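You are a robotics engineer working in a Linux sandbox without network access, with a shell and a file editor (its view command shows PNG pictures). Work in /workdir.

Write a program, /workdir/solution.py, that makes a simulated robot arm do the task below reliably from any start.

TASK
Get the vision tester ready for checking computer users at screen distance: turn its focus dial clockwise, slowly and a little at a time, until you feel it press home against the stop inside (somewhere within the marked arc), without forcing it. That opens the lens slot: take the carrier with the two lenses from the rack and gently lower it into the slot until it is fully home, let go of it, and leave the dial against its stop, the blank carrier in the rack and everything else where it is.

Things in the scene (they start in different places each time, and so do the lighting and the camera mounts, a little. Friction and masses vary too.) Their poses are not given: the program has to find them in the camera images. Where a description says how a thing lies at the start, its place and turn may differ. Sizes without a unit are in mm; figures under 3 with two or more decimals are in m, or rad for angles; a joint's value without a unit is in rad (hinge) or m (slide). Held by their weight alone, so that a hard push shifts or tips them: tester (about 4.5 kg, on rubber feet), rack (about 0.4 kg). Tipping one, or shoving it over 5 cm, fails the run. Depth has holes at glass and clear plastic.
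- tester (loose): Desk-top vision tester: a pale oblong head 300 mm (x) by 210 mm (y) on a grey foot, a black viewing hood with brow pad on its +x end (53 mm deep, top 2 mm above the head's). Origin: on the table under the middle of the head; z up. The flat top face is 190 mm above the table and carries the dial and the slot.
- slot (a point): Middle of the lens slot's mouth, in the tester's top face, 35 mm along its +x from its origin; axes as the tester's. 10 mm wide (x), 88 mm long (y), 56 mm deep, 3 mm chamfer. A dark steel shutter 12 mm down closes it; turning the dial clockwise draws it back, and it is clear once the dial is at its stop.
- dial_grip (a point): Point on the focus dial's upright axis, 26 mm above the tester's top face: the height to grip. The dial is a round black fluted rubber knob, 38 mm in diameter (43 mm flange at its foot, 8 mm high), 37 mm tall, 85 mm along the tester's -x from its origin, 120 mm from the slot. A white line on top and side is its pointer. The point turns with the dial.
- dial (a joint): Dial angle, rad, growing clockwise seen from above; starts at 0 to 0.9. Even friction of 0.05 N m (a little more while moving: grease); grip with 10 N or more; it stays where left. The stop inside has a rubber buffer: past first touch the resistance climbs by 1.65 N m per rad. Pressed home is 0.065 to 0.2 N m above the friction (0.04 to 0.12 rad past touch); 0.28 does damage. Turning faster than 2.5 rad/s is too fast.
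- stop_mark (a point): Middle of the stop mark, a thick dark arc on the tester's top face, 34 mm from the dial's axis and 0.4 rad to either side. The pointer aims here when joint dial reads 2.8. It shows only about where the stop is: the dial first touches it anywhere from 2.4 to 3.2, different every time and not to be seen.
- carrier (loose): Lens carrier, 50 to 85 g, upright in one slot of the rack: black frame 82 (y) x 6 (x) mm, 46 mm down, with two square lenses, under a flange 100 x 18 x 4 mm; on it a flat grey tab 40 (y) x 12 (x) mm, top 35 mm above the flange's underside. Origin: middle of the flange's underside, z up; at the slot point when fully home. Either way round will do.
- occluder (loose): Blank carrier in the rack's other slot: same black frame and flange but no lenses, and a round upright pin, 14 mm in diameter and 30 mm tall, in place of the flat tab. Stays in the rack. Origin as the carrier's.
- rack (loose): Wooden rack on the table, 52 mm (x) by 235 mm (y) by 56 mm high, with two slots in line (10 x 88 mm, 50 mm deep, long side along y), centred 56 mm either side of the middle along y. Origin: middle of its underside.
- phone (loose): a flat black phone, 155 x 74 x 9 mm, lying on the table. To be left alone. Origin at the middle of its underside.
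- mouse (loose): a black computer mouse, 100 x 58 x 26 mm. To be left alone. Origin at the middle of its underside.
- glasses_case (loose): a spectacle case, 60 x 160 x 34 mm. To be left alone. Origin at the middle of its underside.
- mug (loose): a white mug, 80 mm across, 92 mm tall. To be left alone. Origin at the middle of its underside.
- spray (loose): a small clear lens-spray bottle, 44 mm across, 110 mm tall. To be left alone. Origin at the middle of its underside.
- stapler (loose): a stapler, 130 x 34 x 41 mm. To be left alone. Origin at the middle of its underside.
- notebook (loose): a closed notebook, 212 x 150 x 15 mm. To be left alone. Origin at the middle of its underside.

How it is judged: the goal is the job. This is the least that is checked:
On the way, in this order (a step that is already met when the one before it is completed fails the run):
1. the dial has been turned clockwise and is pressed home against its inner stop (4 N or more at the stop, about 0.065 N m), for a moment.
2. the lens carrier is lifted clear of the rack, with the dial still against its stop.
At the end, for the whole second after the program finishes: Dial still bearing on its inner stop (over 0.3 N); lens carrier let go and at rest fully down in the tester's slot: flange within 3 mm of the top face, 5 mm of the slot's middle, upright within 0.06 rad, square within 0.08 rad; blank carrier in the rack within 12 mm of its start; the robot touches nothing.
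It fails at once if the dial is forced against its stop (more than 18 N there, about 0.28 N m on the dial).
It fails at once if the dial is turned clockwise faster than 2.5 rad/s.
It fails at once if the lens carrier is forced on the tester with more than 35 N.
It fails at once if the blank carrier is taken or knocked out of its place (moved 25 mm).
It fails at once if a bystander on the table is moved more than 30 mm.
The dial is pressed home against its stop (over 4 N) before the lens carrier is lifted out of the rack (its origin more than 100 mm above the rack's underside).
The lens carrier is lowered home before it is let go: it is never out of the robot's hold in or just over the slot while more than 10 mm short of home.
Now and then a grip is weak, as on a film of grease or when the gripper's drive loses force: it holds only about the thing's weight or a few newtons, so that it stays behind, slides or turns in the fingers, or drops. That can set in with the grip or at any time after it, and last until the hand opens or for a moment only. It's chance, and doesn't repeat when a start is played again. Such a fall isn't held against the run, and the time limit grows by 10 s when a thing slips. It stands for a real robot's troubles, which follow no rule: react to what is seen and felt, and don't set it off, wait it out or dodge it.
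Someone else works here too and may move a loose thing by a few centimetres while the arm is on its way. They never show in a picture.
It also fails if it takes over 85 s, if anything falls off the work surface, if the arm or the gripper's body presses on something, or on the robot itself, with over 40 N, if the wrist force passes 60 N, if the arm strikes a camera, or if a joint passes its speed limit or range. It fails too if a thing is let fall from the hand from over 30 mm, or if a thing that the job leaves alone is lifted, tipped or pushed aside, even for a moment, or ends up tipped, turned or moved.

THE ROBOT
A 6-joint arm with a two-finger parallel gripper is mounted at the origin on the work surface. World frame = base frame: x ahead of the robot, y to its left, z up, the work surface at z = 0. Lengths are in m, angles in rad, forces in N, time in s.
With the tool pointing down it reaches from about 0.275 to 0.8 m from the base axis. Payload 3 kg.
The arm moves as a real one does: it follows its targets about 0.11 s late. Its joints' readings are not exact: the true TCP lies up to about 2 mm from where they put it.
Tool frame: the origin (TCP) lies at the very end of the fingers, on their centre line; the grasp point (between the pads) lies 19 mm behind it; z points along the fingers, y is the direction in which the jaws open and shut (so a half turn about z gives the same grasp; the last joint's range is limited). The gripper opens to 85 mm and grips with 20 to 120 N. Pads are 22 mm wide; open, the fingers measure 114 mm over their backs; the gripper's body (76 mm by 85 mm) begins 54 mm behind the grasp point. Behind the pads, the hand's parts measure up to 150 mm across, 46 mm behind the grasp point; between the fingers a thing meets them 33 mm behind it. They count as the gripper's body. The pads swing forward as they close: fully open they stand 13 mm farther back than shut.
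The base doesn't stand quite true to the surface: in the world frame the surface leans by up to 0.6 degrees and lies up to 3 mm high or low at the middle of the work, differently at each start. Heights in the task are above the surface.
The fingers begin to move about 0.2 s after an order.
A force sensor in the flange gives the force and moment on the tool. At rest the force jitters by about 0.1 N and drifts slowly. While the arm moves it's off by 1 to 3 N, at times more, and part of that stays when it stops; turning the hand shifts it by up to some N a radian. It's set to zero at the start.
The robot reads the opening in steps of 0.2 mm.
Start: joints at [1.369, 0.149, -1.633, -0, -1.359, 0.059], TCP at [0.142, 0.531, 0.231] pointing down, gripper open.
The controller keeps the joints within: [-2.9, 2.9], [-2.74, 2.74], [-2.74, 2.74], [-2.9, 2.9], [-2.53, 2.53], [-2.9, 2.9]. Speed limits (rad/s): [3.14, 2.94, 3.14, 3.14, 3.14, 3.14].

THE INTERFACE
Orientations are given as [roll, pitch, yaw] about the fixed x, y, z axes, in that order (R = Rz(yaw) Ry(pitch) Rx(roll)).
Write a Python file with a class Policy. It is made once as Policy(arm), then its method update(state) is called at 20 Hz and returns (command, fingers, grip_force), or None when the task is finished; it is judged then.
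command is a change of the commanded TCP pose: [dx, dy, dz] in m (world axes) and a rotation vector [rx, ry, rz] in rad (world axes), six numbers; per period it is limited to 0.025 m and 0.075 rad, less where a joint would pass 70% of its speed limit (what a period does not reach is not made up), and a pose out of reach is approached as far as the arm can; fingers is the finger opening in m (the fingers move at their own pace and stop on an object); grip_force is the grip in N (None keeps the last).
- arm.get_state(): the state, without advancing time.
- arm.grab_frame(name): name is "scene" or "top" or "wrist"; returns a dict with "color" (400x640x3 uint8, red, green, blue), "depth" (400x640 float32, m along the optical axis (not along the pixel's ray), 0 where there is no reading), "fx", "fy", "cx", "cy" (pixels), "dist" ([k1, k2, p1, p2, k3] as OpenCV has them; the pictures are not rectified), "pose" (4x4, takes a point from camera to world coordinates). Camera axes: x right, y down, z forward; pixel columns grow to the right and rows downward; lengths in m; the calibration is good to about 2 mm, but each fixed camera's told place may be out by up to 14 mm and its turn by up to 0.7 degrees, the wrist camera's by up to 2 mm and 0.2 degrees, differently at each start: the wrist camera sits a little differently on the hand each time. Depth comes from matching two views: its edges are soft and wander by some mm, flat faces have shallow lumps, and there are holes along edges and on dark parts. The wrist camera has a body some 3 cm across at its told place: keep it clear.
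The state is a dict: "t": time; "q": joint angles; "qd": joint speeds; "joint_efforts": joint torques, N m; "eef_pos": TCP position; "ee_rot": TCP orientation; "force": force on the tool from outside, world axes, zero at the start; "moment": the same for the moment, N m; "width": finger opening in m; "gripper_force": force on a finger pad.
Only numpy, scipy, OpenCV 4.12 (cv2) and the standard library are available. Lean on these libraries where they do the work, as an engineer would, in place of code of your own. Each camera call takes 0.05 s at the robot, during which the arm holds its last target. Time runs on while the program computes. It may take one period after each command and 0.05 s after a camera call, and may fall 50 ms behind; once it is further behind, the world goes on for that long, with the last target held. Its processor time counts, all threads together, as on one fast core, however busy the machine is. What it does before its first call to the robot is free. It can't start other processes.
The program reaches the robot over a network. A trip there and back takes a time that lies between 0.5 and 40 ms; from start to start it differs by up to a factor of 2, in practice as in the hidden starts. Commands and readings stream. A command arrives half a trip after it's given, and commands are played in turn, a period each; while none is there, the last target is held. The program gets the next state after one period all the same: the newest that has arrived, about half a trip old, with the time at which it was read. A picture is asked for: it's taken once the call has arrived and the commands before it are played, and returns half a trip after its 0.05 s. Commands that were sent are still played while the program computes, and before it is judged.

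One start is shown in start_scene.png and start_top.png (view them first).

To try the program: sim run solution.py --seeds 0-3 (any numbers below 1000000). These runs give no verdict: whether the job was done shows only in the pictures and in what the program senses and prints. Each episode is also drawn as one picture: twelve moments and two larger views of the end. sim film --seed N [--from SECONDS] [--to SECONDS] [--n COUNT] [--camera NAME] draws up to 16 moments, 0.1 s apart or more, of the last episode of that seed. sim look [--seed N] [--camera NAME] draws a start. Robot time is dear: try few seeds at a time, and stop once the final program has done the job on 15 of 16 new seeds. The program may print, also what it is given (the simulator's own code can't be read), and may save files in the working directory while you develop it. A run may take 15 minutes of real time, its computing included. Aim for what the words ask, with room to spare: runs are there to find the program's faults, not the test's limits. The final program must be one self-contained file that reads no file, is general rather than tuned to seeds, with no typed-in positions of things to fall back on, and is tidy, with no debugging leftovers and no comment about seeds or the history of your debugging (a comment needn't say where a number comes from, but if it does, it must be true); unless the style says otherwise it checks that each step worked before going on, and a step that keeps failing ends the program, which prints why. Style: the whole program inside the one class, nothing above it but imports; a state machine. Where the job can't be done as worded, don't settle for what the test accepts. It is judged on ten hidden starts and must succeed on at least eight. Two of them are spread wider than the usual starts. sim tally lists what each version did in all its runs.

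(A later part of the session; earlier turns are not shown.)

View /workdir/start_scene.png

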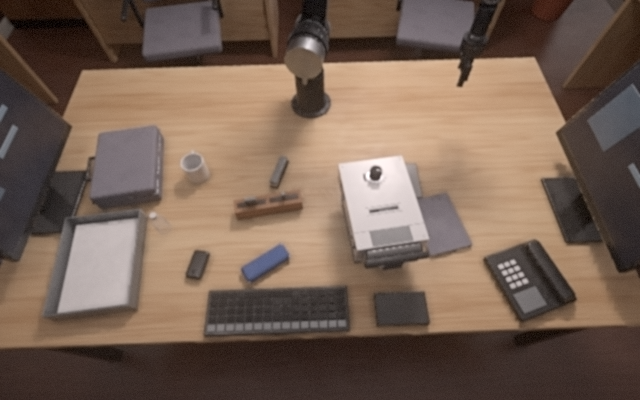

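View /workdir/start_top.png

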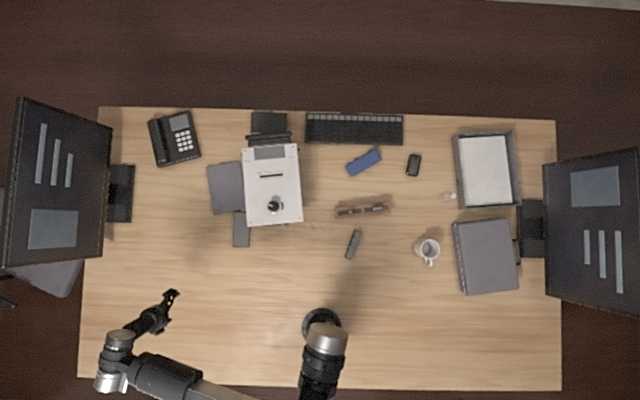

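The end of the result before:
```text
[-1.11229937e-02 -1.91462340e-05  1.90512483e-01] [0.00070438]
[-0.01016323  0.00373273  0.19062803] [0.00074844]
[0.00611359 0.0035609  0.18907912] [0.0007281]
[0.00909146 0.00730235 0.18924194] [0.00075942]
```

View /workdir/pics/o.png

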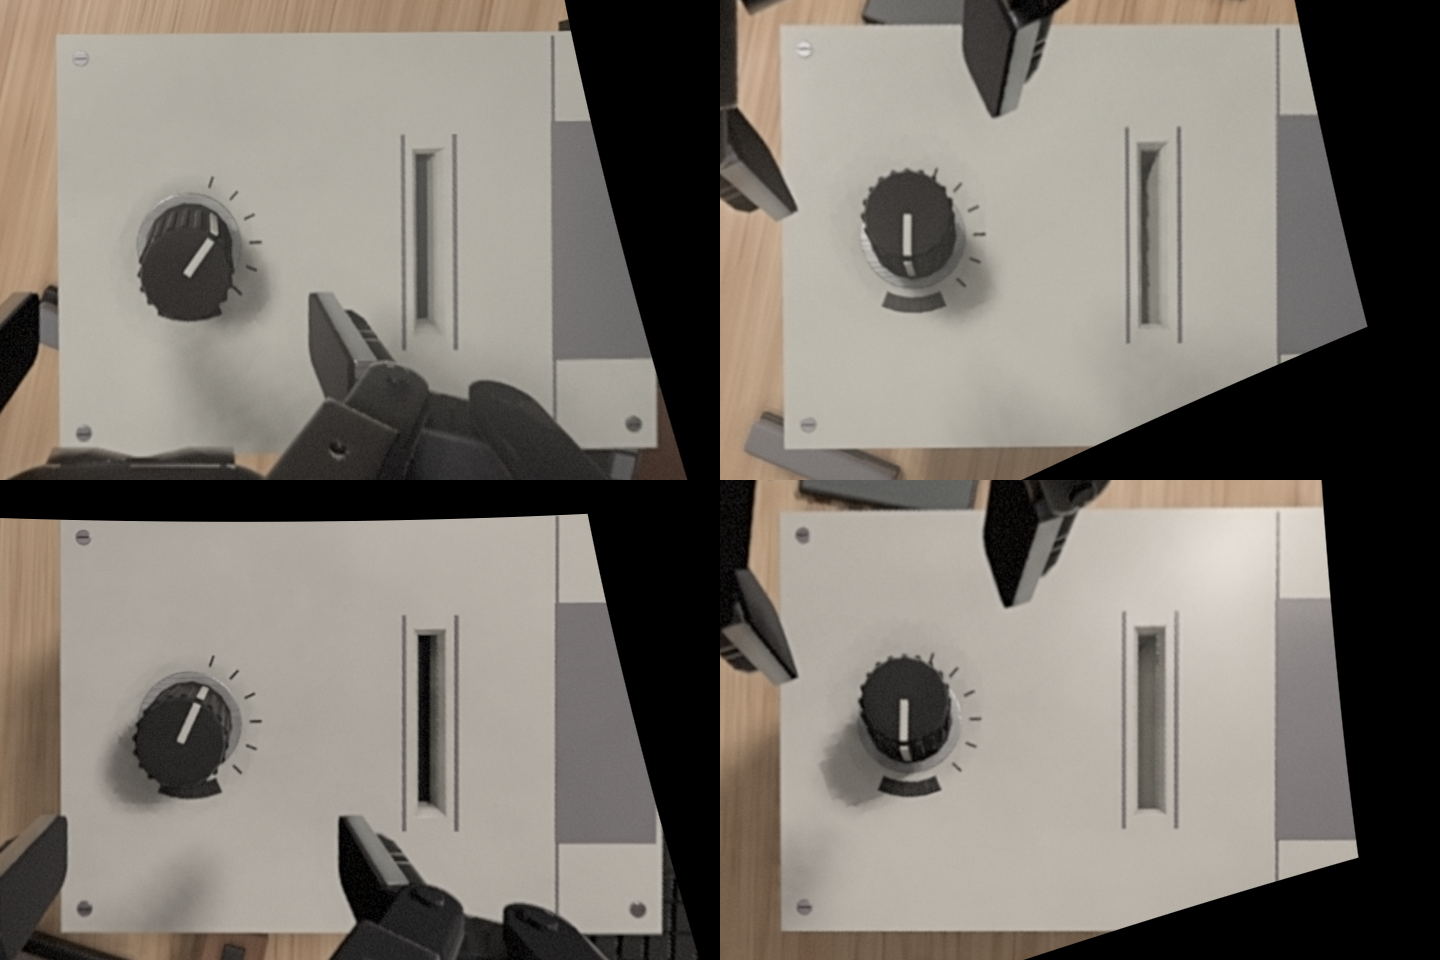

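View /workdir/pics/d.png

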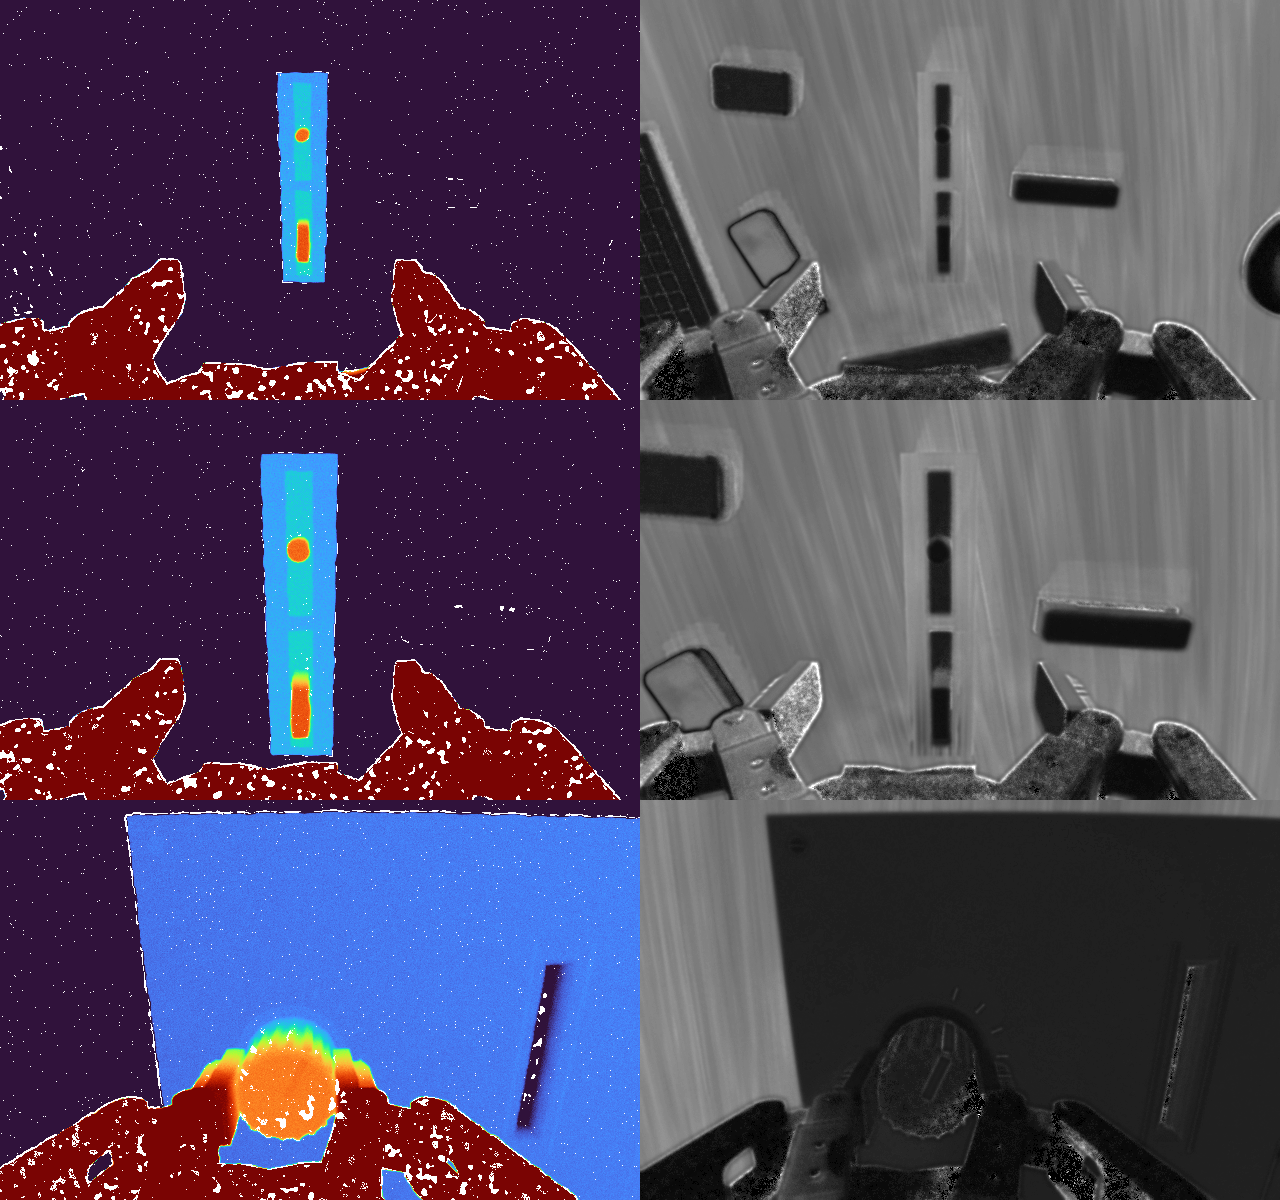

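```bash
cd /workdir; cat > solution.py <<'E'
from collections import Counter, deque

import cv2
import numpy as np
from scipy.optimize import least_squares
from scipy.spatial.transform import Rotation


class Policy:
    """Turns the tester's dial to its stop, then moves the lens carrier from the rack to the slot.

    A state machine. Each state is a generator method that yields one command per period and
    returns the name of the next state. Poses on the table are (x, y, z, yaw) arrays.
    """

    PERIOD = 0.05
    MAX_VISITS = 5
    TRAVEL_HEIGHT = 0.30
    SENSOR_LEVER = 0.17          # from the force sensor to the pads

    TESTER_SIZE = (0.300, 0.210)
    TESTER_HEIGHT = 0.190
    DIAL_FROM_MIDDLE = 0.085
    DIAL_TO_SLOT = 0.120
    DIAL_HEIGHT = 0.037
    DIAL_FRICTION = 0.05
    MARK_ANGLE = 2.8
    STOP_RANGE = (2.4, 3.2)
    TOUCH_TORQUE = 0.035         # above the friction
    HOME_TORQUE = 0.115

    RACK_SIZE = (0.235, 0.052)
    RACK_HEIGHT = 0.056
    FLANGE_SIZE = (0.100, 0.018)
    FLANGE_TOP = 0.004
    TAB_TOP = 0.035
    TAB_HALF_LENGTH = 0.020
    FRAME_DEPTH = 0.046
    HOLD_HEIGHT = 0.009          # fingertips above the carrier's origin

    def __init__(self, arm):
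        cv2.setNumThreads(1)
        self.arm = arm
        self.state = arm.get_state()
        self.pos = np.array(self.state["eef_pos"], float)
        self.yaw = float(self.state["ee_rot"][2])
        self.tilt = (self.tool_rotation() * self.rotation(self.yaw).inv()).as_rotvec()
        self.fingers, self.grip = 0.085, 20.0
        self.rays = {}
        self.reason = ""
        self.mark = None
        self.machine = self.run()

    def update(self, state):
        self.state = state
        command = next(self.machine, None)
        return None if command is None else (command, self.fingers, self.grip)

    # ------------------------------------------------------------------ state machine

    def run(self):
        visits = Counter()
        name = "survey"
        while name not in ("done", "failed"):
            visits[name] += 1
            if visits[name] > self.MAX_VISITS:
                name = self.go("failed", f"{name} keeps failing: {self.reason}")
            else:
                name = yield from getattr(self, name)()
        yield from self.wait(0.1)

    def go(self, name, reason):
        self.reason = reason
        print(f"{self.state['t']:5.1f} s  {reason} -> {name}")
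        return name

    def survey(self):
        """Find the tester and the rack roughly from above."""
        yield from self.move([*self.pos[:2], self.TRAVEL_HEIGHT])
        view = self.look("top")
        self.dial, self.rack = self.survey_tester(view), self.survey_rack(view)
        if self.dial is None or self.rack is None:
            return self.go("survey", "tester or rack not seen from above")
        return "inspect_tester"

    def inspect_tester(self):
        """Read the dial, the slot and the stop mark with the wrist camera right over the dial."""
        yaw = self.dial_yaw()
        eye = self.dial[:2] - 0.06 * self.unit(yaw)
        yield from self.move([*eye, self.TRAVEL_HEIGHT], yaw)
        yield from self.settle()
        view = self.look()
        if not self.locate_tester(view):
            return self.go("survey", "dial and slot not seen from the wrist")
        if np.linalg.norm(view["pose"][:2, 3] - self.dial[:2]) > 0.04:
            return self.go("inspect_tester", "the tester is not where it was")
        self.mark = self.find_mark(view)
        if self.mark is None:
            return self.go("inspect_tester", "stop mark not seen")
        return "reach_dial"

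    def reach_dial(self):
        """Bring the open fingers down around the dial, looking again on the way."""
        self.fingers = 0.085
        for height, speed in ((0.050, 0.25), (0.011, 0.08)):
            goal = self.dial.copy()
            if not (yield from self.move(goal[:3] + [0, 0, height], self.dial_yaw(), speed, limit=10)):
                yield from self.rise(goal[2] + 0.09)
                return self.go("inspect_tester", "touched something on the way to the dial")
            yield from self.settle()
            seen = self.locate_tester(self.look())
            if not seen or np.linalg.norm(self.dial[:2] - goal[:2]) > 0.005:
                yield from self.rise(goal[2] + 0.05)
                return self.go("reach_dial" if seen else "inspect_tester", "the dial is not where it was")
        yield from self.move(self.dial[:3] + [0, 0, 0.011], speed=0.05)
        return "grip_dial"

    def grip_dial(self):
        self.zero = yield from self.wrench(4)
        self.grip = 25.0
        if not (yield from self.close(0.033, 0.044)):
            yield from self.release(0.085)
            yield from self.rise(self.dial[2] + 0.05)
            return self.go("reach_dial", "the fingers did not close on the dial")
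        for _ in range(5):
            yield self.command(self.pos + self.give())
        return "turn_dial"

    def turn_dial(self):
        """Turn clockwise step by step, feeling the torque and watching the pointer after each."""
        angle = self.read_dial(self.look())
        if angle is None:
            yield from self.leave_dial()
            return self.go("reach_dial", "pointer not seen")
        lead = angle + self.yaw
        friction, rise = self.DIAL_FRICTION, 0.0
        felt = []
        while rise < self.HOME_TORQUE:
            held = lead - self.yaw
            if held > self.STOP_RANGE[1] + 0.35 or self.state["q"][5] > 2.75:
                yield from self.leave_dial()
                return self.go("reach_dial", "no stop felt within this turn")
            if rise > self.TOUCH_TORQUE:
                step = 0.02
            else:
                step = np.clip(self.STOP_RANGE[0] - 0.12 - held, 0.05, 0.2)
            torque = yield from self.turn_step(step)
            held += step
            seen = self.read_dial(self.look())
            if seen is not None:
                angle = seen
                if held - angle > 0.13:
                    yield from self.leave_dial()
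                    return self.go("reach_dial", "the dial slips in the fingers")
            # The sensor's zero wanders as the hand turns, so the friction level is followed,
            # using only readings from well before any touch of the stop.
            felt.append((held, torque))
            earlier = [t for a, t in felt if a < held - 0.16][-3:]
            if len(earlier) == 3 and abs(np.median(earlier) - friction) < 0.04:
                friction = np.median(earlier)
            rise = torque - friction
            self.trace(held, angle, torque, friction)
        yield from self.wait(0.3)
        yield from self.leave_dial()
        if angle < self.STOP_RANGE[0] - 0.1:
            return self.go("reach_dial", f"the dial resists at {angle:.2f} rad, short of the mark")
        self.stop_angle = angle
        return self.go("check_dial", f"pressed home at {angle:.2f} rad, {rise:.3f} N m over friction")

    def check_dial(self):
        """The buffer gives a little back on release; more than that means the dial has left the stop."""
        yield from self.settle()
        view = self.look()
        self.locate_tester(view)
        angle = self.read_dial(view)
        self.trace("after", angle)
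        if angle is None or angle < self.stop_angle - 0.13:
            return self.go("reach_dial", "the dial did not stay at its stop")
        return "inspect_rack"

    def inspect_rack(self):
        """Tell the lens carrier from the blank, with the camera on the side away from the tester."""
        yield from self.rise(self.TRAVEL_HEIGHT - 0.03)
        away = self.unit(self.rack[3]) @ (self.rack[:2] - self.slot[:2]) > 0
        self.rack[3] = self.reachable_yaw(self.rack[3] + (0 if away else np.pi), self.rack)
        eye = self.rack[:2] - 0.02 * self.unit(self.rack[3])
        self.fingers = 0.085
        yield from self.move([*eye, self.TRAVEL_HEIGHT - 0.03], self.rack[3])
        yield from self.settle()
        if self.locate_carrier(self.look()):
            return "reach_carrier"
        rack = self.survey_rack(self.look("top"))
        self.rack = self.rack if rack is None else rack
        return self.go("inspect_rack", "lens carrier not seen in the rack")

    def reach_carrier(self):
        """Bring the fingers down on either side of the tab, looking again on the way."""
        self.fingers = 0.045
        for height, speed in ((0.050, 0.3), (self.HOLD_HEIGHT, 0.08)):
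            goal = self.carrier.copy()
            if self.pos[2] > goal[2] + 0.1:
                yield from self.move([*goal[:2], self.pos[2] - 0.03], goal[3])
            if not (yield from self.move(goal[:3] + [0, 0, height], goal[3], speed, limit=8)):
                return self.go("inspect_rack", "touched something on the way to the carrier")
            yield from self.settle()
            seen = self.locate_carrier(self.look())
            if not seen or np.linalg.norm(self.carrier[:2] - goal[:2]) > 0.004:
                yield from self.rise(goal[2] + 0.05)
                return self.go("reach_carrier" if seen else "inspect_rack", "the carrier is not where it was")
        return "grip_carrier"

    def grip_carrier(self):
        self.grip = 30.0
        if not (yield from self.close(0.009, 0.016)):
            yield from self.release(0.045)
            yield from self.rise(self.carrier[2] + 0.05)
            return self.go("reach_carrier", "the fingers did not close on the tab")
        return "lift_carrier"

    def lift_carrier(self):
        self.look()
        for h in (0.02, 0.065):
            yield from self.move([*self.pos[:2], self.carrier[2] + self.HOLD_HEIGHT + h], speed=0.08)
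            yield from self.settle()
            self.look()
        yield from self.rise(self.TRAVEL_HEIGHT)
        yaw = self.slot[3] + np.pi / 2
        yaw += np.pi * np.round((self.yaw - yaw) / np.pi)
        yield from self.move([*(self.slot[:2] + 0.035 * self.unit(self.slot[3])), self.TRAVEL_HEIGHT], yaw, 0.3)
        yield from self.settle()
        print(self.locate_tester(self.look()))
        yield from self.move(self.slot[:3] + [0, 0, 0.07], yaw, 0.1)
        yield from self.settle()
        print(self.locate_tester(self.look()))
        self.zero = yield from self.wrench(4)
        while self.state["force"][2] - self.zero[2] < 4 and self.pos[2] > self.slot[2]:
            h = self.pos[2] - self.slot[2] - self.HOLD_HEIGHT
            v = 0.02 if h > 0.05 or 0.005 < h < 0.032 else 0.004
            yield self.command(self.pos + self.give() - [0, 0, v * self.PERIOD])
        print("stopped", self.state["eef_pos"] - self.slot[:3])
        yield from self.wait(0.5)
        self.look()
        yield from self.release(0.045)
        yield from self.rise(self.slot[2] + 0.06)
        yield from self.settle()
        self.look()
        return "done"

    def trace(self, *values):
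        pass

    # ------------------------------------------------------------------ motion

    @staticmethod
    def unit(yaw):
        return np.array([np.cos(yaw), np.sin(yaw)])

    @staticmethod
    def wrap(angle):
        return (angle + np.pi) % (2 * np.pi) - np.pi

    @staticmethod
    def rotation(yaw, tilt=(0.0, 0.0, 0.0)):
        """The tool pointing down at a yaw, then leaned by a world rotation vector."""
        return Rotation.from_rotvec(tilt) * Rotation.from_euler("xyz", [np.pi, 0.0, yaw])

    def tool_rotation(self):
        return Rotation.from_euler("xyz", self.state["ee_rot"])

    def reachable_yaw(self, yaw, place):
        bearing = np.arctan2(place[1], place[0])
        return bearing + self.wrap(yaw - bearing)

    def dial_yaw(self):
        """A hand yaw that shows the slot and leaves the last joint room for the whole turn."""
        bearing = np.arctan2(self.dial[1], self.dial[0])
        return bearing + np.clip(self.wrap(self.dial[3] - bearing) + np.pi / 2, 1.0, 2.4)

    def command(self, pos, yaw=None, tilt=None):
        """The command that takes the commanded pose to the given one."""
        yaw = self.yaw if yaw is None else yaw
        tilt = self.tilt if tilt is None else tilt
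        turn = self.rotation(yaw, tilt) * self.rotation(self.yaw, self.tilt).inv()
        command = np.r_[pos - self.pos, turn.as_rotvec()]
        self.pos, self.yaw, self.tilt = np.array(pos), yaw, np.array(tilt)
        return command

    def wait(self, seconds):
        for _ in range(round(seconds / self.PERIOD)):
            yield np.zeros(6)

    def settle(self):
        yield from self.wait(0.2)
        for _ in range(10):
            if np.abs(self.state["qd"]).max() < 0.01:
                break
            yield np.zeros(6)

    def move(self, pos, yaw=None, speed=0.4, tilt=(0.0, 0.0, 0.0), limit=20.0):
        """Ease along a straight line. Backs off and returns False if the force grows past limit."""
        start = np.r_[self.pos, self.yaw, self.tilt]
        change = np.r_[pos, self.yaw if yaw is None else yaw, tilt] - start
        distance, turn = np.linalg.norm(change[:3]), np.linalg.norm(change[3:])
        seconds = max(np.pi / 2 * max(distance / speed, turn / 1.4), 1.8 * np.sqrt(distance))
        count = int(seconds / self.PERIOD) + 1
        force = np.array(self.state["force"])
        for share in (1 - np.cos(np.linspace(0, np.pi, count + 1)[1:])) / 2:
            if np.linalg.norm(self.state["force"] - force) > limit:
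                yield from self.back_off()
                return False
            pose = start + share * change
            yield self.command(pose[:3], pose[3], pose[4:])
        return True

    def back_off(self):
        """Take back the part of the commanded way that the arm has not yet followed."""
        way = self.state["eef_pos"] - self.pos
        count = int(np.linalg.norm(way) / 0.02) + 1
        for _ in range(count):
            yield self.command(self.pos + way / count)

    def rise(self, z):
        if z > self.pos[2]:
            yield from self.move([*self.pos[:2], z], speed=0.3, tilt=self.tilt, limit=np.inf)

    def wrench(self, count):
        readings = []
        for _ in range(count):
            yield np.zeros(6)
            readings.append(np.r_[self.state["force"], self.state["moment"]])
        return np.mean(readings, axis=0)

    def give(self):
        """One period's sideways yield to contact, read from the moments, which drift far less."""
        mx, my = (self.state["moment"] - self.zero[3:])[:2] / self.SENSOR_LEVER
        return np.clip(8e-6 * np.array([-my, mx, 0.0]), -2e-4, 2e-4)

    def close(self, narrowest, widest):
        """Close the fingers; True if they stop on something of the given width."""
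        self.fingers = 0.0
        yield from self.wait(0.25)
        widths = deque(maxlen=3)
        for _ in range(40):
            yield np.zeros(6)
            widths.append(self.state["width"])
            if len(widths) == 3 and np.ptp(widths) < 0.0003 and widths[-1] < widest:
                break
        return narrowest < self.state["width"] < widest

    def release(self, opening):
        clear = min(self.state["width"] + 0.012, opening - 0.002)
        self.fingers = opening
        for _ in range(30):
            yield np.zeros(6)
            if self.state["width"] > clear:
                break

    def turn_step(self, step):
        """Turn the hand clockwise by one step, pause, and return the resisting torque."""
        count = int(np.ceil(step / 0.03))
        for _ in range(count):
            yield self.command(self.pos + self.give(), self.yaw - step / count)
        torques = []
        for _ in range(3 if step > 0.1 else 5):
            yield self.command(self.pos + self.give())
            torques.append(self.state["moment"][2] - self.zero[5])
        return np.mean(torques[-2:])

    def leave_dial(self):
        yield from self.release(0.085)
        self.trace("released", self.read_dial(self.look()))
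        yield from self.rise(self.dial[2] + 0.06)

    # ------------------------------------------------------------------ vision

    def look(self, name="wrist"):
        return dict(self.arm.grab_frame(name), name=name)

    def points(self, view):
        """World point of every pixel; NaN where there is no depth."""
        if "points" not in view:
            if view["name"] not in self.rays:
                rows, columns = view["depth"].shape
                pixels = np.dstack(np.meshgrid(np.arange(columns), np.arange(rows))).astype(np.float32)
                matrix = np.array([[view["fx"], 0, view["cx"]], [0, view["fy"], view["cy"]], [0, 0, 1]])
                flat = cv2.undistortPoints(pixels.reshape(-1, 1, 2), matrix, np.array(view["dist"]))
                self.rays[view["name"]] = cv2.convertPointsToHomogeneous(flat).reshape(rows, columns, 3)
            depth = np.where(view["depth"] > 0, view["depth"], np.float32(np.nan))
            view["points"] = cv2.transform(self.rays[view["name"]] * depth[..., None], view["pose"][:3])
        return view["points"]

    @staticmethod
    def sample(view, image, places):
        """The image's values at a grid of world points."""
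        local = (places - view["pose"][:3, 3]) @ view["pose"][:3, :3]
        x, y = local[..., 0] / local[..., 2], local[..., 1] / local[..., 2]
        k1, k2, p1, p2, k3 = view["dist"]
        r2 = x * x + y * y
        radial = 1 + r2 * (k1 + r2 * (k2 + r2 * k3))
        u = view["fx"] * (x * radial + 2 * p1 * x * y + p2 * (r2 + 2 * x * x)) + view["cx"]
        v = view["fy"] * (y * radial + 2 * p2 * x * y + p1 * (r2 + 2 * y * y)) + view["cy"]
        return cv2.remap(image, u.astype(np.float32), v.astype(np.float32), cv2.INTER_LINEAR)

    @staticmethod
    def grid(half_x, half_y, cell):
        nx, ny = round(half_x / cell), round(half_y / cell)
        return np.meshgrid(np.arange(-nx, nx + 1) * cell, np.arange(-ny, ny + 1) * cell)

    def plan_view(self, view, image, centre, half, cell):
        """The image rectified onto the level plane through centre: columns along x, rows along y."""
        x, y = self.grid(half, half, cell)
        return self.sample(view, image, np.dstack([x, y, 0 * x]) + centre[:3])

    def match(self, plan, centre, cell, shape, half_size, yaws, reach):
        """Best (pose, score) of a template shape(x, y) within reach of the middle of a plan view."""
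        template = shape(*self.grid(*half_size, cell)).astype(np.float32)
        margin = round(reach / cell)
        size = np.array(template.shape[::-1]) + 2 * margin
        middle = (np.array(plan.shape[::-1]) - 1) / 2
        best = None, -1.0
        for yaw in yaws:
            turn = np.c_[self.unit(yaw), self.unit(yaw + np.pi / 2)]
            turned = cv2.warpAffine(plan, np.c_[turn, middle - turn @ (size - 1) / 2], tuple(size),
                                    flags=cv2.INTER_LINEAR | cv2.WARP_INVERSE_MAP)
            _, score, _, place = cv2.minMaxLoc(cv2.matchTemplate(turned, template, cv2.TM_CCOEFF_NORMED))
            if score > best[1]:
                xy = centre[:2] + turn @ (np.array(place) - margin) * cell
                best = np.array([*xy, centre[2], yaw]), score
        return best

    @staticmethod
    def box(size):
        return lambda x, y: (np.abs(x) <= size[0] / 2) & (np.abs(y) <= size[1] / 2)

    @staticmethod
    def fit_plane(points, centre, tolerance):
        """Slopes along x and y, and height at centre, of the plane most of the points lie on."""
        terms = np.c_[points[:, :2] - centre[:2], np.ones(len(points))]
        plane = np.array([0.0, 0.0, np.median(points[:, 2])])
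        for band in (4 * tolerance, 2 * tolerance, tolerance):
            near = np.abs(terms @ plane - points[:, 2]) < band
            plane = np.linalg.lstsq(terms[near], points[near, 2], rcond=None)[0]
        return plane

    def blobs(self, view, mask, min_pixels):
        """World points of each connected part of a mask."""
        count, labels, stats, _ = cv2.connectedComponentsWithStats(mask.astype(np.uint8))
        points, labels = self.points(view)[mask], labels[mask]
        return [points[labels == i] for i in range(1, count) if stats[i, cv2.CC_STAT_AREA] >= min_pixels]

    @staticmethod
    def outline(points):
        """Centre, length, width and yaw of the smallest rectangle around the points."""
        centre, (a, b), degrees = cv2.minAreaRect(np.float32(points[:, :2] * 1000))
        return np.array(centre) / 1000, max(a, b) / 1000, min(a, b) / 1000, np.radians(degrees + 90 * (b > a))

    def heights(self, view):
        """Height of every pixel above the table."""
        points = self.points(view)
        some = points[::4, ::4].reshape(-1, 3)
        plane = self.fit_plane(some[np.abs(some[:, 2]) < 0.03], np.zeros(2), 0.003)
        return points[..., 2] - points[..., :2] @ np.float32(plane[:2]) - np.float32(plane[2])

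    def survey_tester(self, view):
        """Rough pose of the dial's foot: the pale part of a face of the tester's height and size."""
        face = np.abs(self.heights(view) - self.TESTER_HEIGHT) < 0.012
        grey = cv2.cvtColor(view["color"], cv2.COLOR_RGB2GRAY)
        for blob in self.blobs(view, face, 2000):
            centre, length, width, yaw = self.outline(blob)
            if abs(width - self.TESTER_SIZE[1]) < 0.03 and 0.27 < length < 0.39:
                shade = self.sample(view, grey, blob[None, :30000])[0]
                pale = blob[:30000][shade > 0.75 * np.percentile(shade, 75)]
                if (centre - pale[:, :2].mean(axis=0)) @ self.unit(yaw) < 0:
                    yaw += np.pi
                rear = np.percentile((blob[:, :2] - centre) @ self.unit(yaw), 0.5)
                along = rear + self.TESTER_SIZE[0] / 2 - self.DIAL_FROM_MIDDLE
                return np.array([*(centre + along * self.unit(yaw)), np.median(blob[:, 2]), self.wrap(yaw)])
        return None

    def find_rack(self, view, centre, reach, yaws, cell):
        """Pose of the rack's top: a free-standing block of its height and size."""
        heights = self.heights(view)
        block = ((heights > self.RACK_HEIGHT - 0.008) & (heights < self.RACK_HEIGHT + 0.04)).astype(np.float32)
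        plan = self.plan_view(view, block, centre, reach + 0.15, cell)
        half_size = np.array(self.RACK_SIZE) / 2 + 0.016
        pose, score = self.match(plan, centre, cell, self.box(self.RACK_SIZE), half_size, yaws, reach)
        self.trace("rack", pose, score)
        return pose if score > 0.6 else None

    def survey_rack(self, view):
        below = np.array([*view["pose"][:2, 3], self.RACK_HEIGHT])
        return self.find_rack(view, below, 0.55, np.arange(0, np.pi, 0.08), 0.006)

    def locate_tester(self, view):
        """Update the dial (from its top, in depth) and the slot (from the two lines printed beside it)."""
        points = self.points(view)
        some = points[::3, ::3].reshape(-1, 3)
        middle = self.dial[:2] + self.DIAL_FROM_MIDDLE * self.unit(self.dial[3])
        some = some[(np.abs(some[:, 2] - self.dial[2]) < 0.02) & (np.linalg.norm(some[:, :2] - middle, axis=1) < 0.16)]
        if len(some) < 1000:
            return False
        plane = self.fit_plane(some, middle, 0.002)
        above = points[..., 2] - points[..., :2] @ plane[:2] + middle @ plane[:2] - plane[2]
        tops = [self.outline(blob) for blob in self.blobs(view, np.abs(above - self.DIAL_HEIGHT) < 0.003, 800)]
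        tops = [centre for centre, length, width, _ in tops
                if 0.031 < width <= length < 0.048 and np.linalg.norm(centre - self.dial[:2]) < 0.09]
        if len(tops) != 1:
            return False

        def on_face(xy, yaw):
            return np.array([*xy, plane[2] + (xy - middle) @ plane[:2], yaw])

        def lines(x, y):
            across = np.clip(1.5 - np.abs(np.abs(x) - 0.013) / 0.001, 0, 1)
            return across * (np.abs(y) <= 0.054)

        grey = cv2.cvtColor(view["color"], cv2.COLOR_RGB2GRAY).astype(np.float32)
        slot = on_face(tops[0] + self.DIAL_TO_SLOT * self.unit(self.dial[3]), self.dial[3])
        for cell, reach, spread in ((0.001, 0.03, 0.21), (0.0005, 0.003, 0.021)):
            plan = self.plan_view(view, grey, slot, reach + 0.075, cell)
            paper = cv2.morphologyEx(plan, cv2.MORPH_CLOSE, np.ones((2 * round(0.002 / cell) + 1,) * 2))
            ink = np.clip(1 - (plan + 1) / (paper + 1), 0, 0.3) * (paper > 0.4 * np.median(grey))
            yaws = slot[3] + np.linspace(-spread, spread, 15 if spread > 0.1 else 7)
            slot, score = self.match(ink, slot, cell, lines, (0.018, 0.062), yaws, reach)
        way = slot[:2] - tops[0]
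        self.trace("tester", tops[0], slot, score, np.linalg.norm(way), np.arctan2(way[1], way[0]))
        if score < 0.4 or np.linalg.norm(way - self.DIAL_TO_SLOT * self.unit(slot[3])) > 0.006:
            return False
        self.slot = on_face(slot[:2], slot[3])
        self.dial = on_face((tops[0] + slot[:2] - self.DIAL_TO_SLOT * self.unit(slot[3])) / 2, slot[3])
        return True

    def find_mark(self, view):
        """Direction of the stop mark from the dial's axis, in the tester's frame."""
        directions = np.linspace(0, 2 * np.pi, 314, endpoint=False)
        radius, turn = np.meshgrid([0.033, 0.034, 0.035], directions + self.dial[3])
        ring = np.dstack([radius * np.cos(turn), radius * np.sin(turn), 0 * turn]) + self.dial[:3]
        shade = self.sample(view, cv2.cvtColor(view["color"], cv2.COLOR_RGB2GRAY), ring).mean(axis=1)
        arc = np.mean([np.roll(shade, k) for k in range(-20, 21)], axis=0)
        self.trace("mark", directions[arc.argmin()], arc.min() / np.median(shade))
        return directions[arc.argmin()] if arc.min() < 0.6 * np.median(shade) else None

    def read_dial(self, view):
        """The dial's angle, from the white pointer on its top."""
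        grey = cv2.cvtColor(view["color"], cv2.COLOR_RGB2GRAY)
        plan = self.plan_view(view, grey, self.dial[:3] + [0, 0, self.DIAL_HEIGHT], 0.015, 0.0003)
        x, y = self.grid(0.015, 0.015, 0.0003)
        disc = np.hypot(x, y) < 0.015
        dark, white = np.percentile(plan[disc], [50, 98])
        line = disc & (plan > (dark + white) / 2)
        if white < dark + 20 or not 0.03 < line.sum() / disc.sum() < 0.15:
            return None
        dx, dy, x0, y0 = cv2.fitLine(np.float32(np.c_[x[line], y[line]]), cv2.DIST_L2, 0, 0.01, 0.01).ravel()
        pointer = np.arctan2(dy, dx) + np.pi * (dx * x0 + dy * y0 < 0)
        return (self.MARK_ANGLE + self.dial[3] + self.mark - pointer + 1.4) % (2 * np.pi) - 1.4

    def locate_carrier(self, view):
        """Update the lens carrier: the flat tab tells it from the blank, its flange gives the place."""
        points = self.points(view)
        heights = self.heights(view)
        top = np.abs(heights - self.RACK_HEIGHT - self.TAB_TOP) < 0.004
        tabs = []
        for blob in self.blobs(view, top, 150):
            centre, length, width, yaw = self.outline(blob)
            across = (centre - self.rack[:2]) @ self.unit(self.rack[3] + np.pi / 2)
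            if 0.032 < length < 0.052 and 0.007 < width < 0.018 and abs(across) < 0.07 \
                    and np.linalg.norm(centre - self.rack[:2]) < 0.13:
                tabs.append((centre, yaw, np.median(blob[:, 2])))
        self.trace("tabs", tabs)
        if len(tabs) != 1:
            return False
        centre, yaw, z = tabs[0]
        yaw += np.pi * np.round((self.rack[3] - yaw) / np.pi)
        pose = np.array([*centre, z - self.TAB_TOP + self.FLANGE_TOP, yaw])
        colourless = 255 - cv2.cvtColor(cv2.GaussianBlur(view["color"], (0, 0), 1), cv2.COLOR_RGB2HSV)[..., 1]
        plan = self.plan_view(view, colourless, pose, 0.07, 0.0005)
        pose, score = self.match(plan, pose, 0.0005, self.box(self.FLANGE_SIZE), (0.055, 0.014),
                                 yaw + np.linspace(-0.1, 0.1, 21), 0.006)
        self.trace("carrier", pose, score)
        if score < 0.4:
            return False
        self.carrier = pose - [0, 0, self.FLANGE_TOP, 0]
        return True
E
cat > dev/wrap.py <<'E'

import pickle as _pk
_Base = Policy
class Policy(_Base):
    def __init__(s, arm):
        s._log=[]; s._fr=[]; s._tr=[]; s._id=None
        np.set_printoptions(precision=4,suppress=True,linewidth=160)
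        super().__init__(arm)
    def look(s,name="wrist"):
        v=super().look(name)
        if s._id is None: s._id='%d'%(v['pose'][0,3]*1e6)
        s._fr.append((dict(v),dict(s.state),{k:np.copy(x) for k,x in s.__dict__.items() if k in('dial','slot','rack','carrier','mark','pos','yaw','tilt') and x is not None}))
        return v
    def trace(s,*v):
        s._tr.append('%.2f '%s.state['t']+' '.join('%.4f'%x if isinstance(x,(float,np.floating)) else str(x) for x in v)+' | e6 %.3f'%s.state['joint_efforts'][5])
    def _save(s):
        _pk.dump((s._log,s._fr,s._tr),open('/workdir/data/r_%s.pkl'%s._id,'wb')); print('id',s._id)
    def update(s,state):
        s._log.append(dict(state,cp=s.pos.copy(),cy=s.yaw))
        try: r=super().update(state)
        except Exception:
            import traceback; print(traceback.format_exc()); r=None
        if r is None or (state['t']>84 and not hasattr(s,'_sv')): s._sv=1; s._save()
        return r
E
cat > dev/go.sh <<'E'
#!/bin/bash
cd /workdir; cat solution.py dev/wrap.py $2 > dev/_run.py; sim run dev/_run.py --seeds $1
E
chmod +x dev/go.sh
cat > dev/off1.py <<'E'
import sys; sys.path.insert(0,'/workdir')
import pickle,glob,numpy as np,time
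from solution import Policy
np.set_printoptions(precision=4,suppress=True,linewidth=160)
class A:
    def get_state(s): return dict(eef_pos=np.zeros(3),ee_rot=[np.pi,0,0],t=0)
p=Policy(A()); p.trace=lambda *v: print('   ',*v)
for fn in sorted(glob.glob('data/s_*')):
    v=dict(pickle.load(open(fn,'rb'))[1]['top'],name='top'); t=time.time(); print(p.survey_tester(v),p.survey_rack(v),time.time()-t)
for fn in sorted(glob.glob('data/p1_*')):
    log,fr=pickle.load(open(fn,'rb'))
    v=dict(fr[0][1],name='top'); p.dial=p.survey_tester(v); p.rack=p.survey_rack(v); p.mark=-np.pi/2
    for tag,f,st in fr[1:]:
        v=dict(f,name='wrist'); t=time.time(); print(tag)
        if tag.startswith('rack'): print(p.locate_carrier(v))
        elif tag.startswith('turn') or tag=='grip': print(p.read_dial(v),p.read_dial(v)+st['ee_rot'][2])
        else: print(p.locate_tester(v),p.find_mark(v),p.read_dial(v))
        print('    T',round(time.time()-t,3))
E
python3 dev/off1.py
```

```text
    rack [ 0.58   -0.3314  0.056   1.68  ] 0.8612614274024963
[ 0.5023  0.2009  0.2    -0.2041] [ 0.58   -0.3314  0.056   1.68  ] 0.1608426570892334
    rack [ 0.6036 -0.334   0.056   1.36  ] 0.9120126366615295
[0.4707 0.1337 0.1825 0.2148] [ 0.6036 -0.334   0.056   1.36  ] 0.08783864974975586
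    rack [ 0.4235 -0.3028  0.056   1.76  ] 0.8938947319984436
[ 0.4919  0.2079  0.1951 -0.2464] [ 0.4235 -0.3028  0.056   1.76  ] 0.07279038429260254
    rack [ 0.464  -0.2187  0.056   1.36  ] 0.8924598097801208
[0.4674 0.0793 0.1958 0.026 ] [ 0.464  -0.2187  0.056   1.36  ] 0.07285451889038086
    rack [ 0.5404 -0.2183  0.056   1.6   ] 0.9220216870307922
[ 0.4813  0.1274  0.1814 -0.22  ] [ 0.5404 -0.2183  0.056   1.6   ] 0.14243674278259277
    rack [ 0.4792 -0.1975  0.056   1.76  ] 0.8800864815711975
[ 0.4435  0.2358  0.1841 -0.1093] [ 0.4792 -0.1975  0.056   1.76  ] 0.11485028266906738
    rack [ 0.4424 -0.3052  0.056   1.6   ] 0.8546636700630188
[ 0.5113  0.2122  0.1905 -0.134 ] [ 0.4424 -0.3052  0.056   1.6   ] 0.1229400634765625
    rack [ 0.5191 -0.3138  0.056   1.36  ] 0.9012911915779114
[ 0.5057  0.0592  0.194  -0.0637] [ 0.5191 -0.3138  0.056   1.36  ] 0.10852980613708496
    rack [ 0.6036 -0.334   0.056   1.36  ] 0.9131577610969543
tester0
    tester [0.4766 0.1103] [0.5937 0.1364 0.1901 0.2227] 0.9092631340026855 0.12000454165422206 0.2198901282587699
    mark 4.72239405252988 0.2991448838791176
True 4.72239405252988 0.27911304756949296
    T 0.485
tester1
    tester [0.4767 0.1103] [0.5939 0.1364 0.1901 0.2227] 0.8951654434204102 0.12000104166214554 0.2185568625932072
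    mark 4.72239405252988 0.29423305156586826
True 4.72239405252988 0.2748198442156111
    T 0.304
open
    tester [0.4772 0.11  ] [0.6192 0.1417 0.1901 0.2227] 0.6347570419311523 0.14550085910399296 0.21928709255748288
    mark 4.442252032464548 0.258915872096086
False 4.442252032464548 0.2756966285402571
    T 0.241
grip
0.2750475339586531 2.061531188530039
    T 0.003
turn5
0.8596915535623824 2.0505225274952026
    T 0.003
turn15
1.6919448904688155 2.062090997882541
    T 0.003
turn25
2.0972880654032027 2.067163955193646
    T 0.003
turn35
2.4918925695116316 2.0617326272382375
    T 0.003
turn45
2.8923910789186746 2.062365365244525
    T 0.004
after
    tester [0.4782 0.1134] [0.5951 0.1404 0.1903 0.2227] 0.7274347543716431 0.12000104166214563 0.226890147701734
    mark 4.742404196820261 0.46213854043772423
True 4.742404196820261 2.81611954495261
    T 0.265
rack0
    tabs []
False
    T 0.023
rack1
    tabs []
False
    T 0.021
rack2
    tabs []
False
    T 0.014
    rack [ 0.4627 -0.2246  0.056   1.36  ] 0.8739475011825562
tester0
    tester [0.4637 0.085 ] [0.5836 0.0891 0.1893 0.0353] 0.9400433897972107 0.12000416659433112 0.03395865661864934
    mark 4.7023839082395 0.23910689424018974
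True 4.7023839082395 0.08047590468161303
    T 0.285
tester1
    tester [0.4508 0.1063] [0.5712 0.1106 0.1893 0.0353] 0.9398679733276367 0.12049999999999994 0.03529179705878533
    mark 4.72239405252988 0.23997519636213316
True 4.72239405252988 0.08187530253164965
    T 0.275
open
    tester [0.4512 0.1063] [0.5717 0.1105 0.1892 0.0353] 0.8403082489967346 0.12050000000000005 0.0352917970587853
    mark 4.94250563972407 0.20302259464312436
True 4.94250563972407 0.07919953081839282
    T 0.26
grip
0.07650790426962573 1.684825356105162
    T 0.005
turn5
0.6800880810999175 1.6925939059089279
    T 0.005
turn15
1.4971113434814711 1.6886835597699035
    T 0.005
turn25
1.8939199230455657 1.685428600277376
    T 0.005
turn35
2.2868358871721526 1.6781740848713669
    T 0.005
turn45
2.6871609470629 1.678468184771042
    T 0.004
after
    tester [0.4508 0.1069] [0.5712 0.1117 0.1896 0.0353] 0.8831318020820618 0.12050103733993328 0.03944115083865186
    mark 4.7023839082395 0.2927851920028633
True 4.7023839082395 2.8123030445360446
    T 0.268
rack0
    tabs [(array([ 0.4729, -0.1565]), np.float64(1.3284060570202447), np.float32(0.088655874))]
Traceback (most recent call last):
  File "/workdir/dev/off1.py", line 15, in <module>
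    if tag.startswith('rack'): print(p.locate_carrier(v))
                                     ~~~~~~~~~~~~~~~~^^^
  File "/workdir/solution.py", line 577, in locate_carrier
    pose, score = self.match(plan, pose, 0.0005, self.box(self.FLANGE_SIZE), (0.055, 0.014),
                  ~~~~~~~~~~^^^^^^^^^^^^^^^^^^^^^^^^^^^^^^^^^^^^^^^^^^^^^^^^^^^^^^^^^^^^^^^^
  File "/workdir/solution.py", line 425, in match
    _, score, _, place = cv2.minMaxLoc(cv2.matchTemplate(turned, template, cv2.TM_CCOEFF_NORMED))
                                       ~~~~~~~~~~~~~~~~~^^^^^^^^^^^^^^^^^^^^^^^^^^^^^^^^^^^^^^^^
cv2.error: OpenCV(4.12.0) /io/opencv/modules/imgproc/src/templmatch.cpp:1168: error: (-215:Assertion failed) (depth == CV_8U || depth == CV_32F) && type == _templ.type() && _img.dims() <= 2 in function 'matchTemplate'
```

```bash
cd /workdir; python3 - <<'E'
s=open('solution.py').read()
a=s.index("    def match(self"); b=s.index("    @staticmethod\n    def box")
s=s[:a]+'''    def match(self, plan, centre, cell, shape, half_size, yaws, reach, ahead=0.0):
        """Best (pose, score) of a template shape(x, y) in a plan view around centre.

        At each yaw it is sought within reach of the place that lies ahead of centre."""
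        template = shape(*self.grid(*half_size, cell)).astype(np.float32)
        margin = round(reach / cell)
        size = np.array(template.shape[::-1]) + 2 * margin
        middle = (np.array(plan.shape[::-1]) - 1) / 2
        best = None, -np.inf
        for yaw in yaws:
            turn = np.c_[self.unit(yaw), self.unit(yaw + np.pi / 2)]
            corner = middle + turn @ ([ahead / cell, 0] - (size - 1) / 2)
            turned = cv2.warpAffine(np.float32(plan), np.c_[turn, corner], tuple(size),
                                    flags=cv2.INTER_LINEAR | cv2.WARP_INVERSE_MAP)
            _, score, _, place = cv2.minMaxLoc(cv2.matchTemplate(turned, template, cv2.TM_CCOEFF_NORMED))
            if score > best[1]:
                xy = centre[:2] + turn @ ([ahead, 0] + (np.array(place) - margin) * cell)
                best = np.array([*xy, centre[2], yaw]), score
        return best

'''+s[b:]
a=s.index("        slot = on_face(tops[0] + self.DIAL_TO"); b=s.index("        way = slot[:2] - tops[0]")
s=s[:a]+'''
        def ink(centre, half, cell):
            plan = self.plan_view(view, grey, centre, half, cell)
            paper = cv2.morphologyEx(plan, cv2.MORPH_CLOSE, np.ones((2 * round(0.002 / cell) + 1,) * 2))
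            return np.clip(1 - (plan + 1) / (paper + 1), 0, 0.3) * (paper > 0.4 * np.median(grey[::8, ::8]))

        dial, half_size = on_face(tops[0], self.dial[3]), (0.018, 0.062)
        slot, _ = self.match(ink(dial, 0.16, 0.001), dial, 0.001, lines, half_size,
                             dial[3] + np.linspace(-0.3, 0.3, 31), 0.004, self.DIAL_TO_SLOT)
        slot = on_face(slot[:2], slot[3])
        slot, score = self.match(ink(slot, 0.07, 0.0005), slot, 0.0005, lines, half_size,
                                 slot[3] + np.linspace(-0.02, 0.02, 9), 0.002)
'''+s[b:]
open('solution.py','w').write(s)
E
python3 dev/off1.py | grep -v '^    T 0.00' | tail -52; python3 -m cProfile -s tottime dev/off1.py | grep -A14 tottime; wc solution.py
```

```text
rack2
    tabs []
False
    T 0.01
    rack [ 0.4627 -0.2246  0.056   1.36  ] 0.8739475011825562
tester0
    tester [0.4637 0.085 ] [0.5836 0.0891 0.1893 0.0373] 0.9419919848442078 0.12000416659433123 0.0339586566186493
    mark 4.7023839082395 0.23895742653308266
True 4.7023839082395 0.08401704237692575
    T 0.22
tester1
    tester [0.4508 0.1063] [0.5712 0.1108 0.1893 0.0373] 0.943088710308075 0.1205 0.03729179705878525
    mark 4.72239405252988 0.2391068942401898
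True 4.72239405252988 0.08387530253164988
    T 0.219
open
    tester [0.4512 0.1063] [0.5717 0.1103 0.1892 0.0373] 0.8486963510513306 0.12050103733993336 0.033142443278918826
    mark 4.922495495433688 0.19720404521118387
True 4.922495495433688 0.08063304827444773
    T 0.219
grip
0.08066761896841745 1.6889850708039538
turn5
0.6786749999307893 1.6911808247397997
turn15
1.4995942603134416 1.691166476601874
turn25
1.89819038317435 1.6896990604061604
turn35
2.2897217314028047 1.681059929102019
turn45
2.6885803978227876 1.6798876355309296
after
    tester [0.4508 0.1069] [0.5712 0.1119 0.1896 0.0373] 0.8853448629379272 0.12050103733993334 0.04144115083865175
    mark 4.682373763949118 0.2929385897632561
True 4.682373763949118 2.8143030445360444
    T 0.223
rack0
    tabs [(array([ 0.4729, -0.1565]), np.float64(1.3284060570202447), np.float32(0.088655874))]
    carrier [ 0.4741 -0.1552  0.0577  1.3684] 0.859481930732727
True
    T 0.156
rack1
    tabs [(array([ 0.4725, -0.1558]), np.float64(1.359506718546299), np.float32(0.08866097))]
    carrier [ 0.4739 -0.1561  0.0577  1.3695] 0.8176565766334534
True
    T 0.158
rack2
    tabs [(array([ 0.4722, -0.1569]), np.float64(1.4010291283661604), np.float32(0.08870459))]
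    carrier [ 0.4723 -0.1564  0.0577  1.381 ] 0.6645893454551697
True
    T 0.159
   ncalls  tottime  percall  cumtime  percall filename:lineno(function)
      783    2.329    0.003    2.329    0.003 {matchTemplate}
       10    0.215    0.022    0.215    0.022 {built-in method _pickle.load}
       79    0.210    0.003    0.239    0.003 solution.py:392(sample)
      783    0.193    0.000    0.193    0.000 {warpAffine}
        8    0.092    0.011    2.193    0.274 solution.py:497(locate_tester)
    88/85    0.086    0.001    0.092    0.001 {built-in method _imp.create_dynamic}
       24    0.084    0.004    0.084    0.004 {transform}
      488    0.084    0.000    0.084    0.000 {built-in method marshal.loads}
       64    0.073    0.001    0.222    0.003 solution.py:379(points)
       29    0.066    0.002    2.695    0.093 solution.py:414(match)
        2    0.056    0.028    0.056    0.028 {undistortPoints}
     1632    0.049    0.000    0.064    0.000 _index_tricks_impl.py:344(__getitem__)
       61    0.048    0.001    0.320    0.005 solution.py:409(plan_view)
       26    0.037    0.001    0.194    0.007 solution.py:460(heights)
  591  3194 28360 solution.py
```

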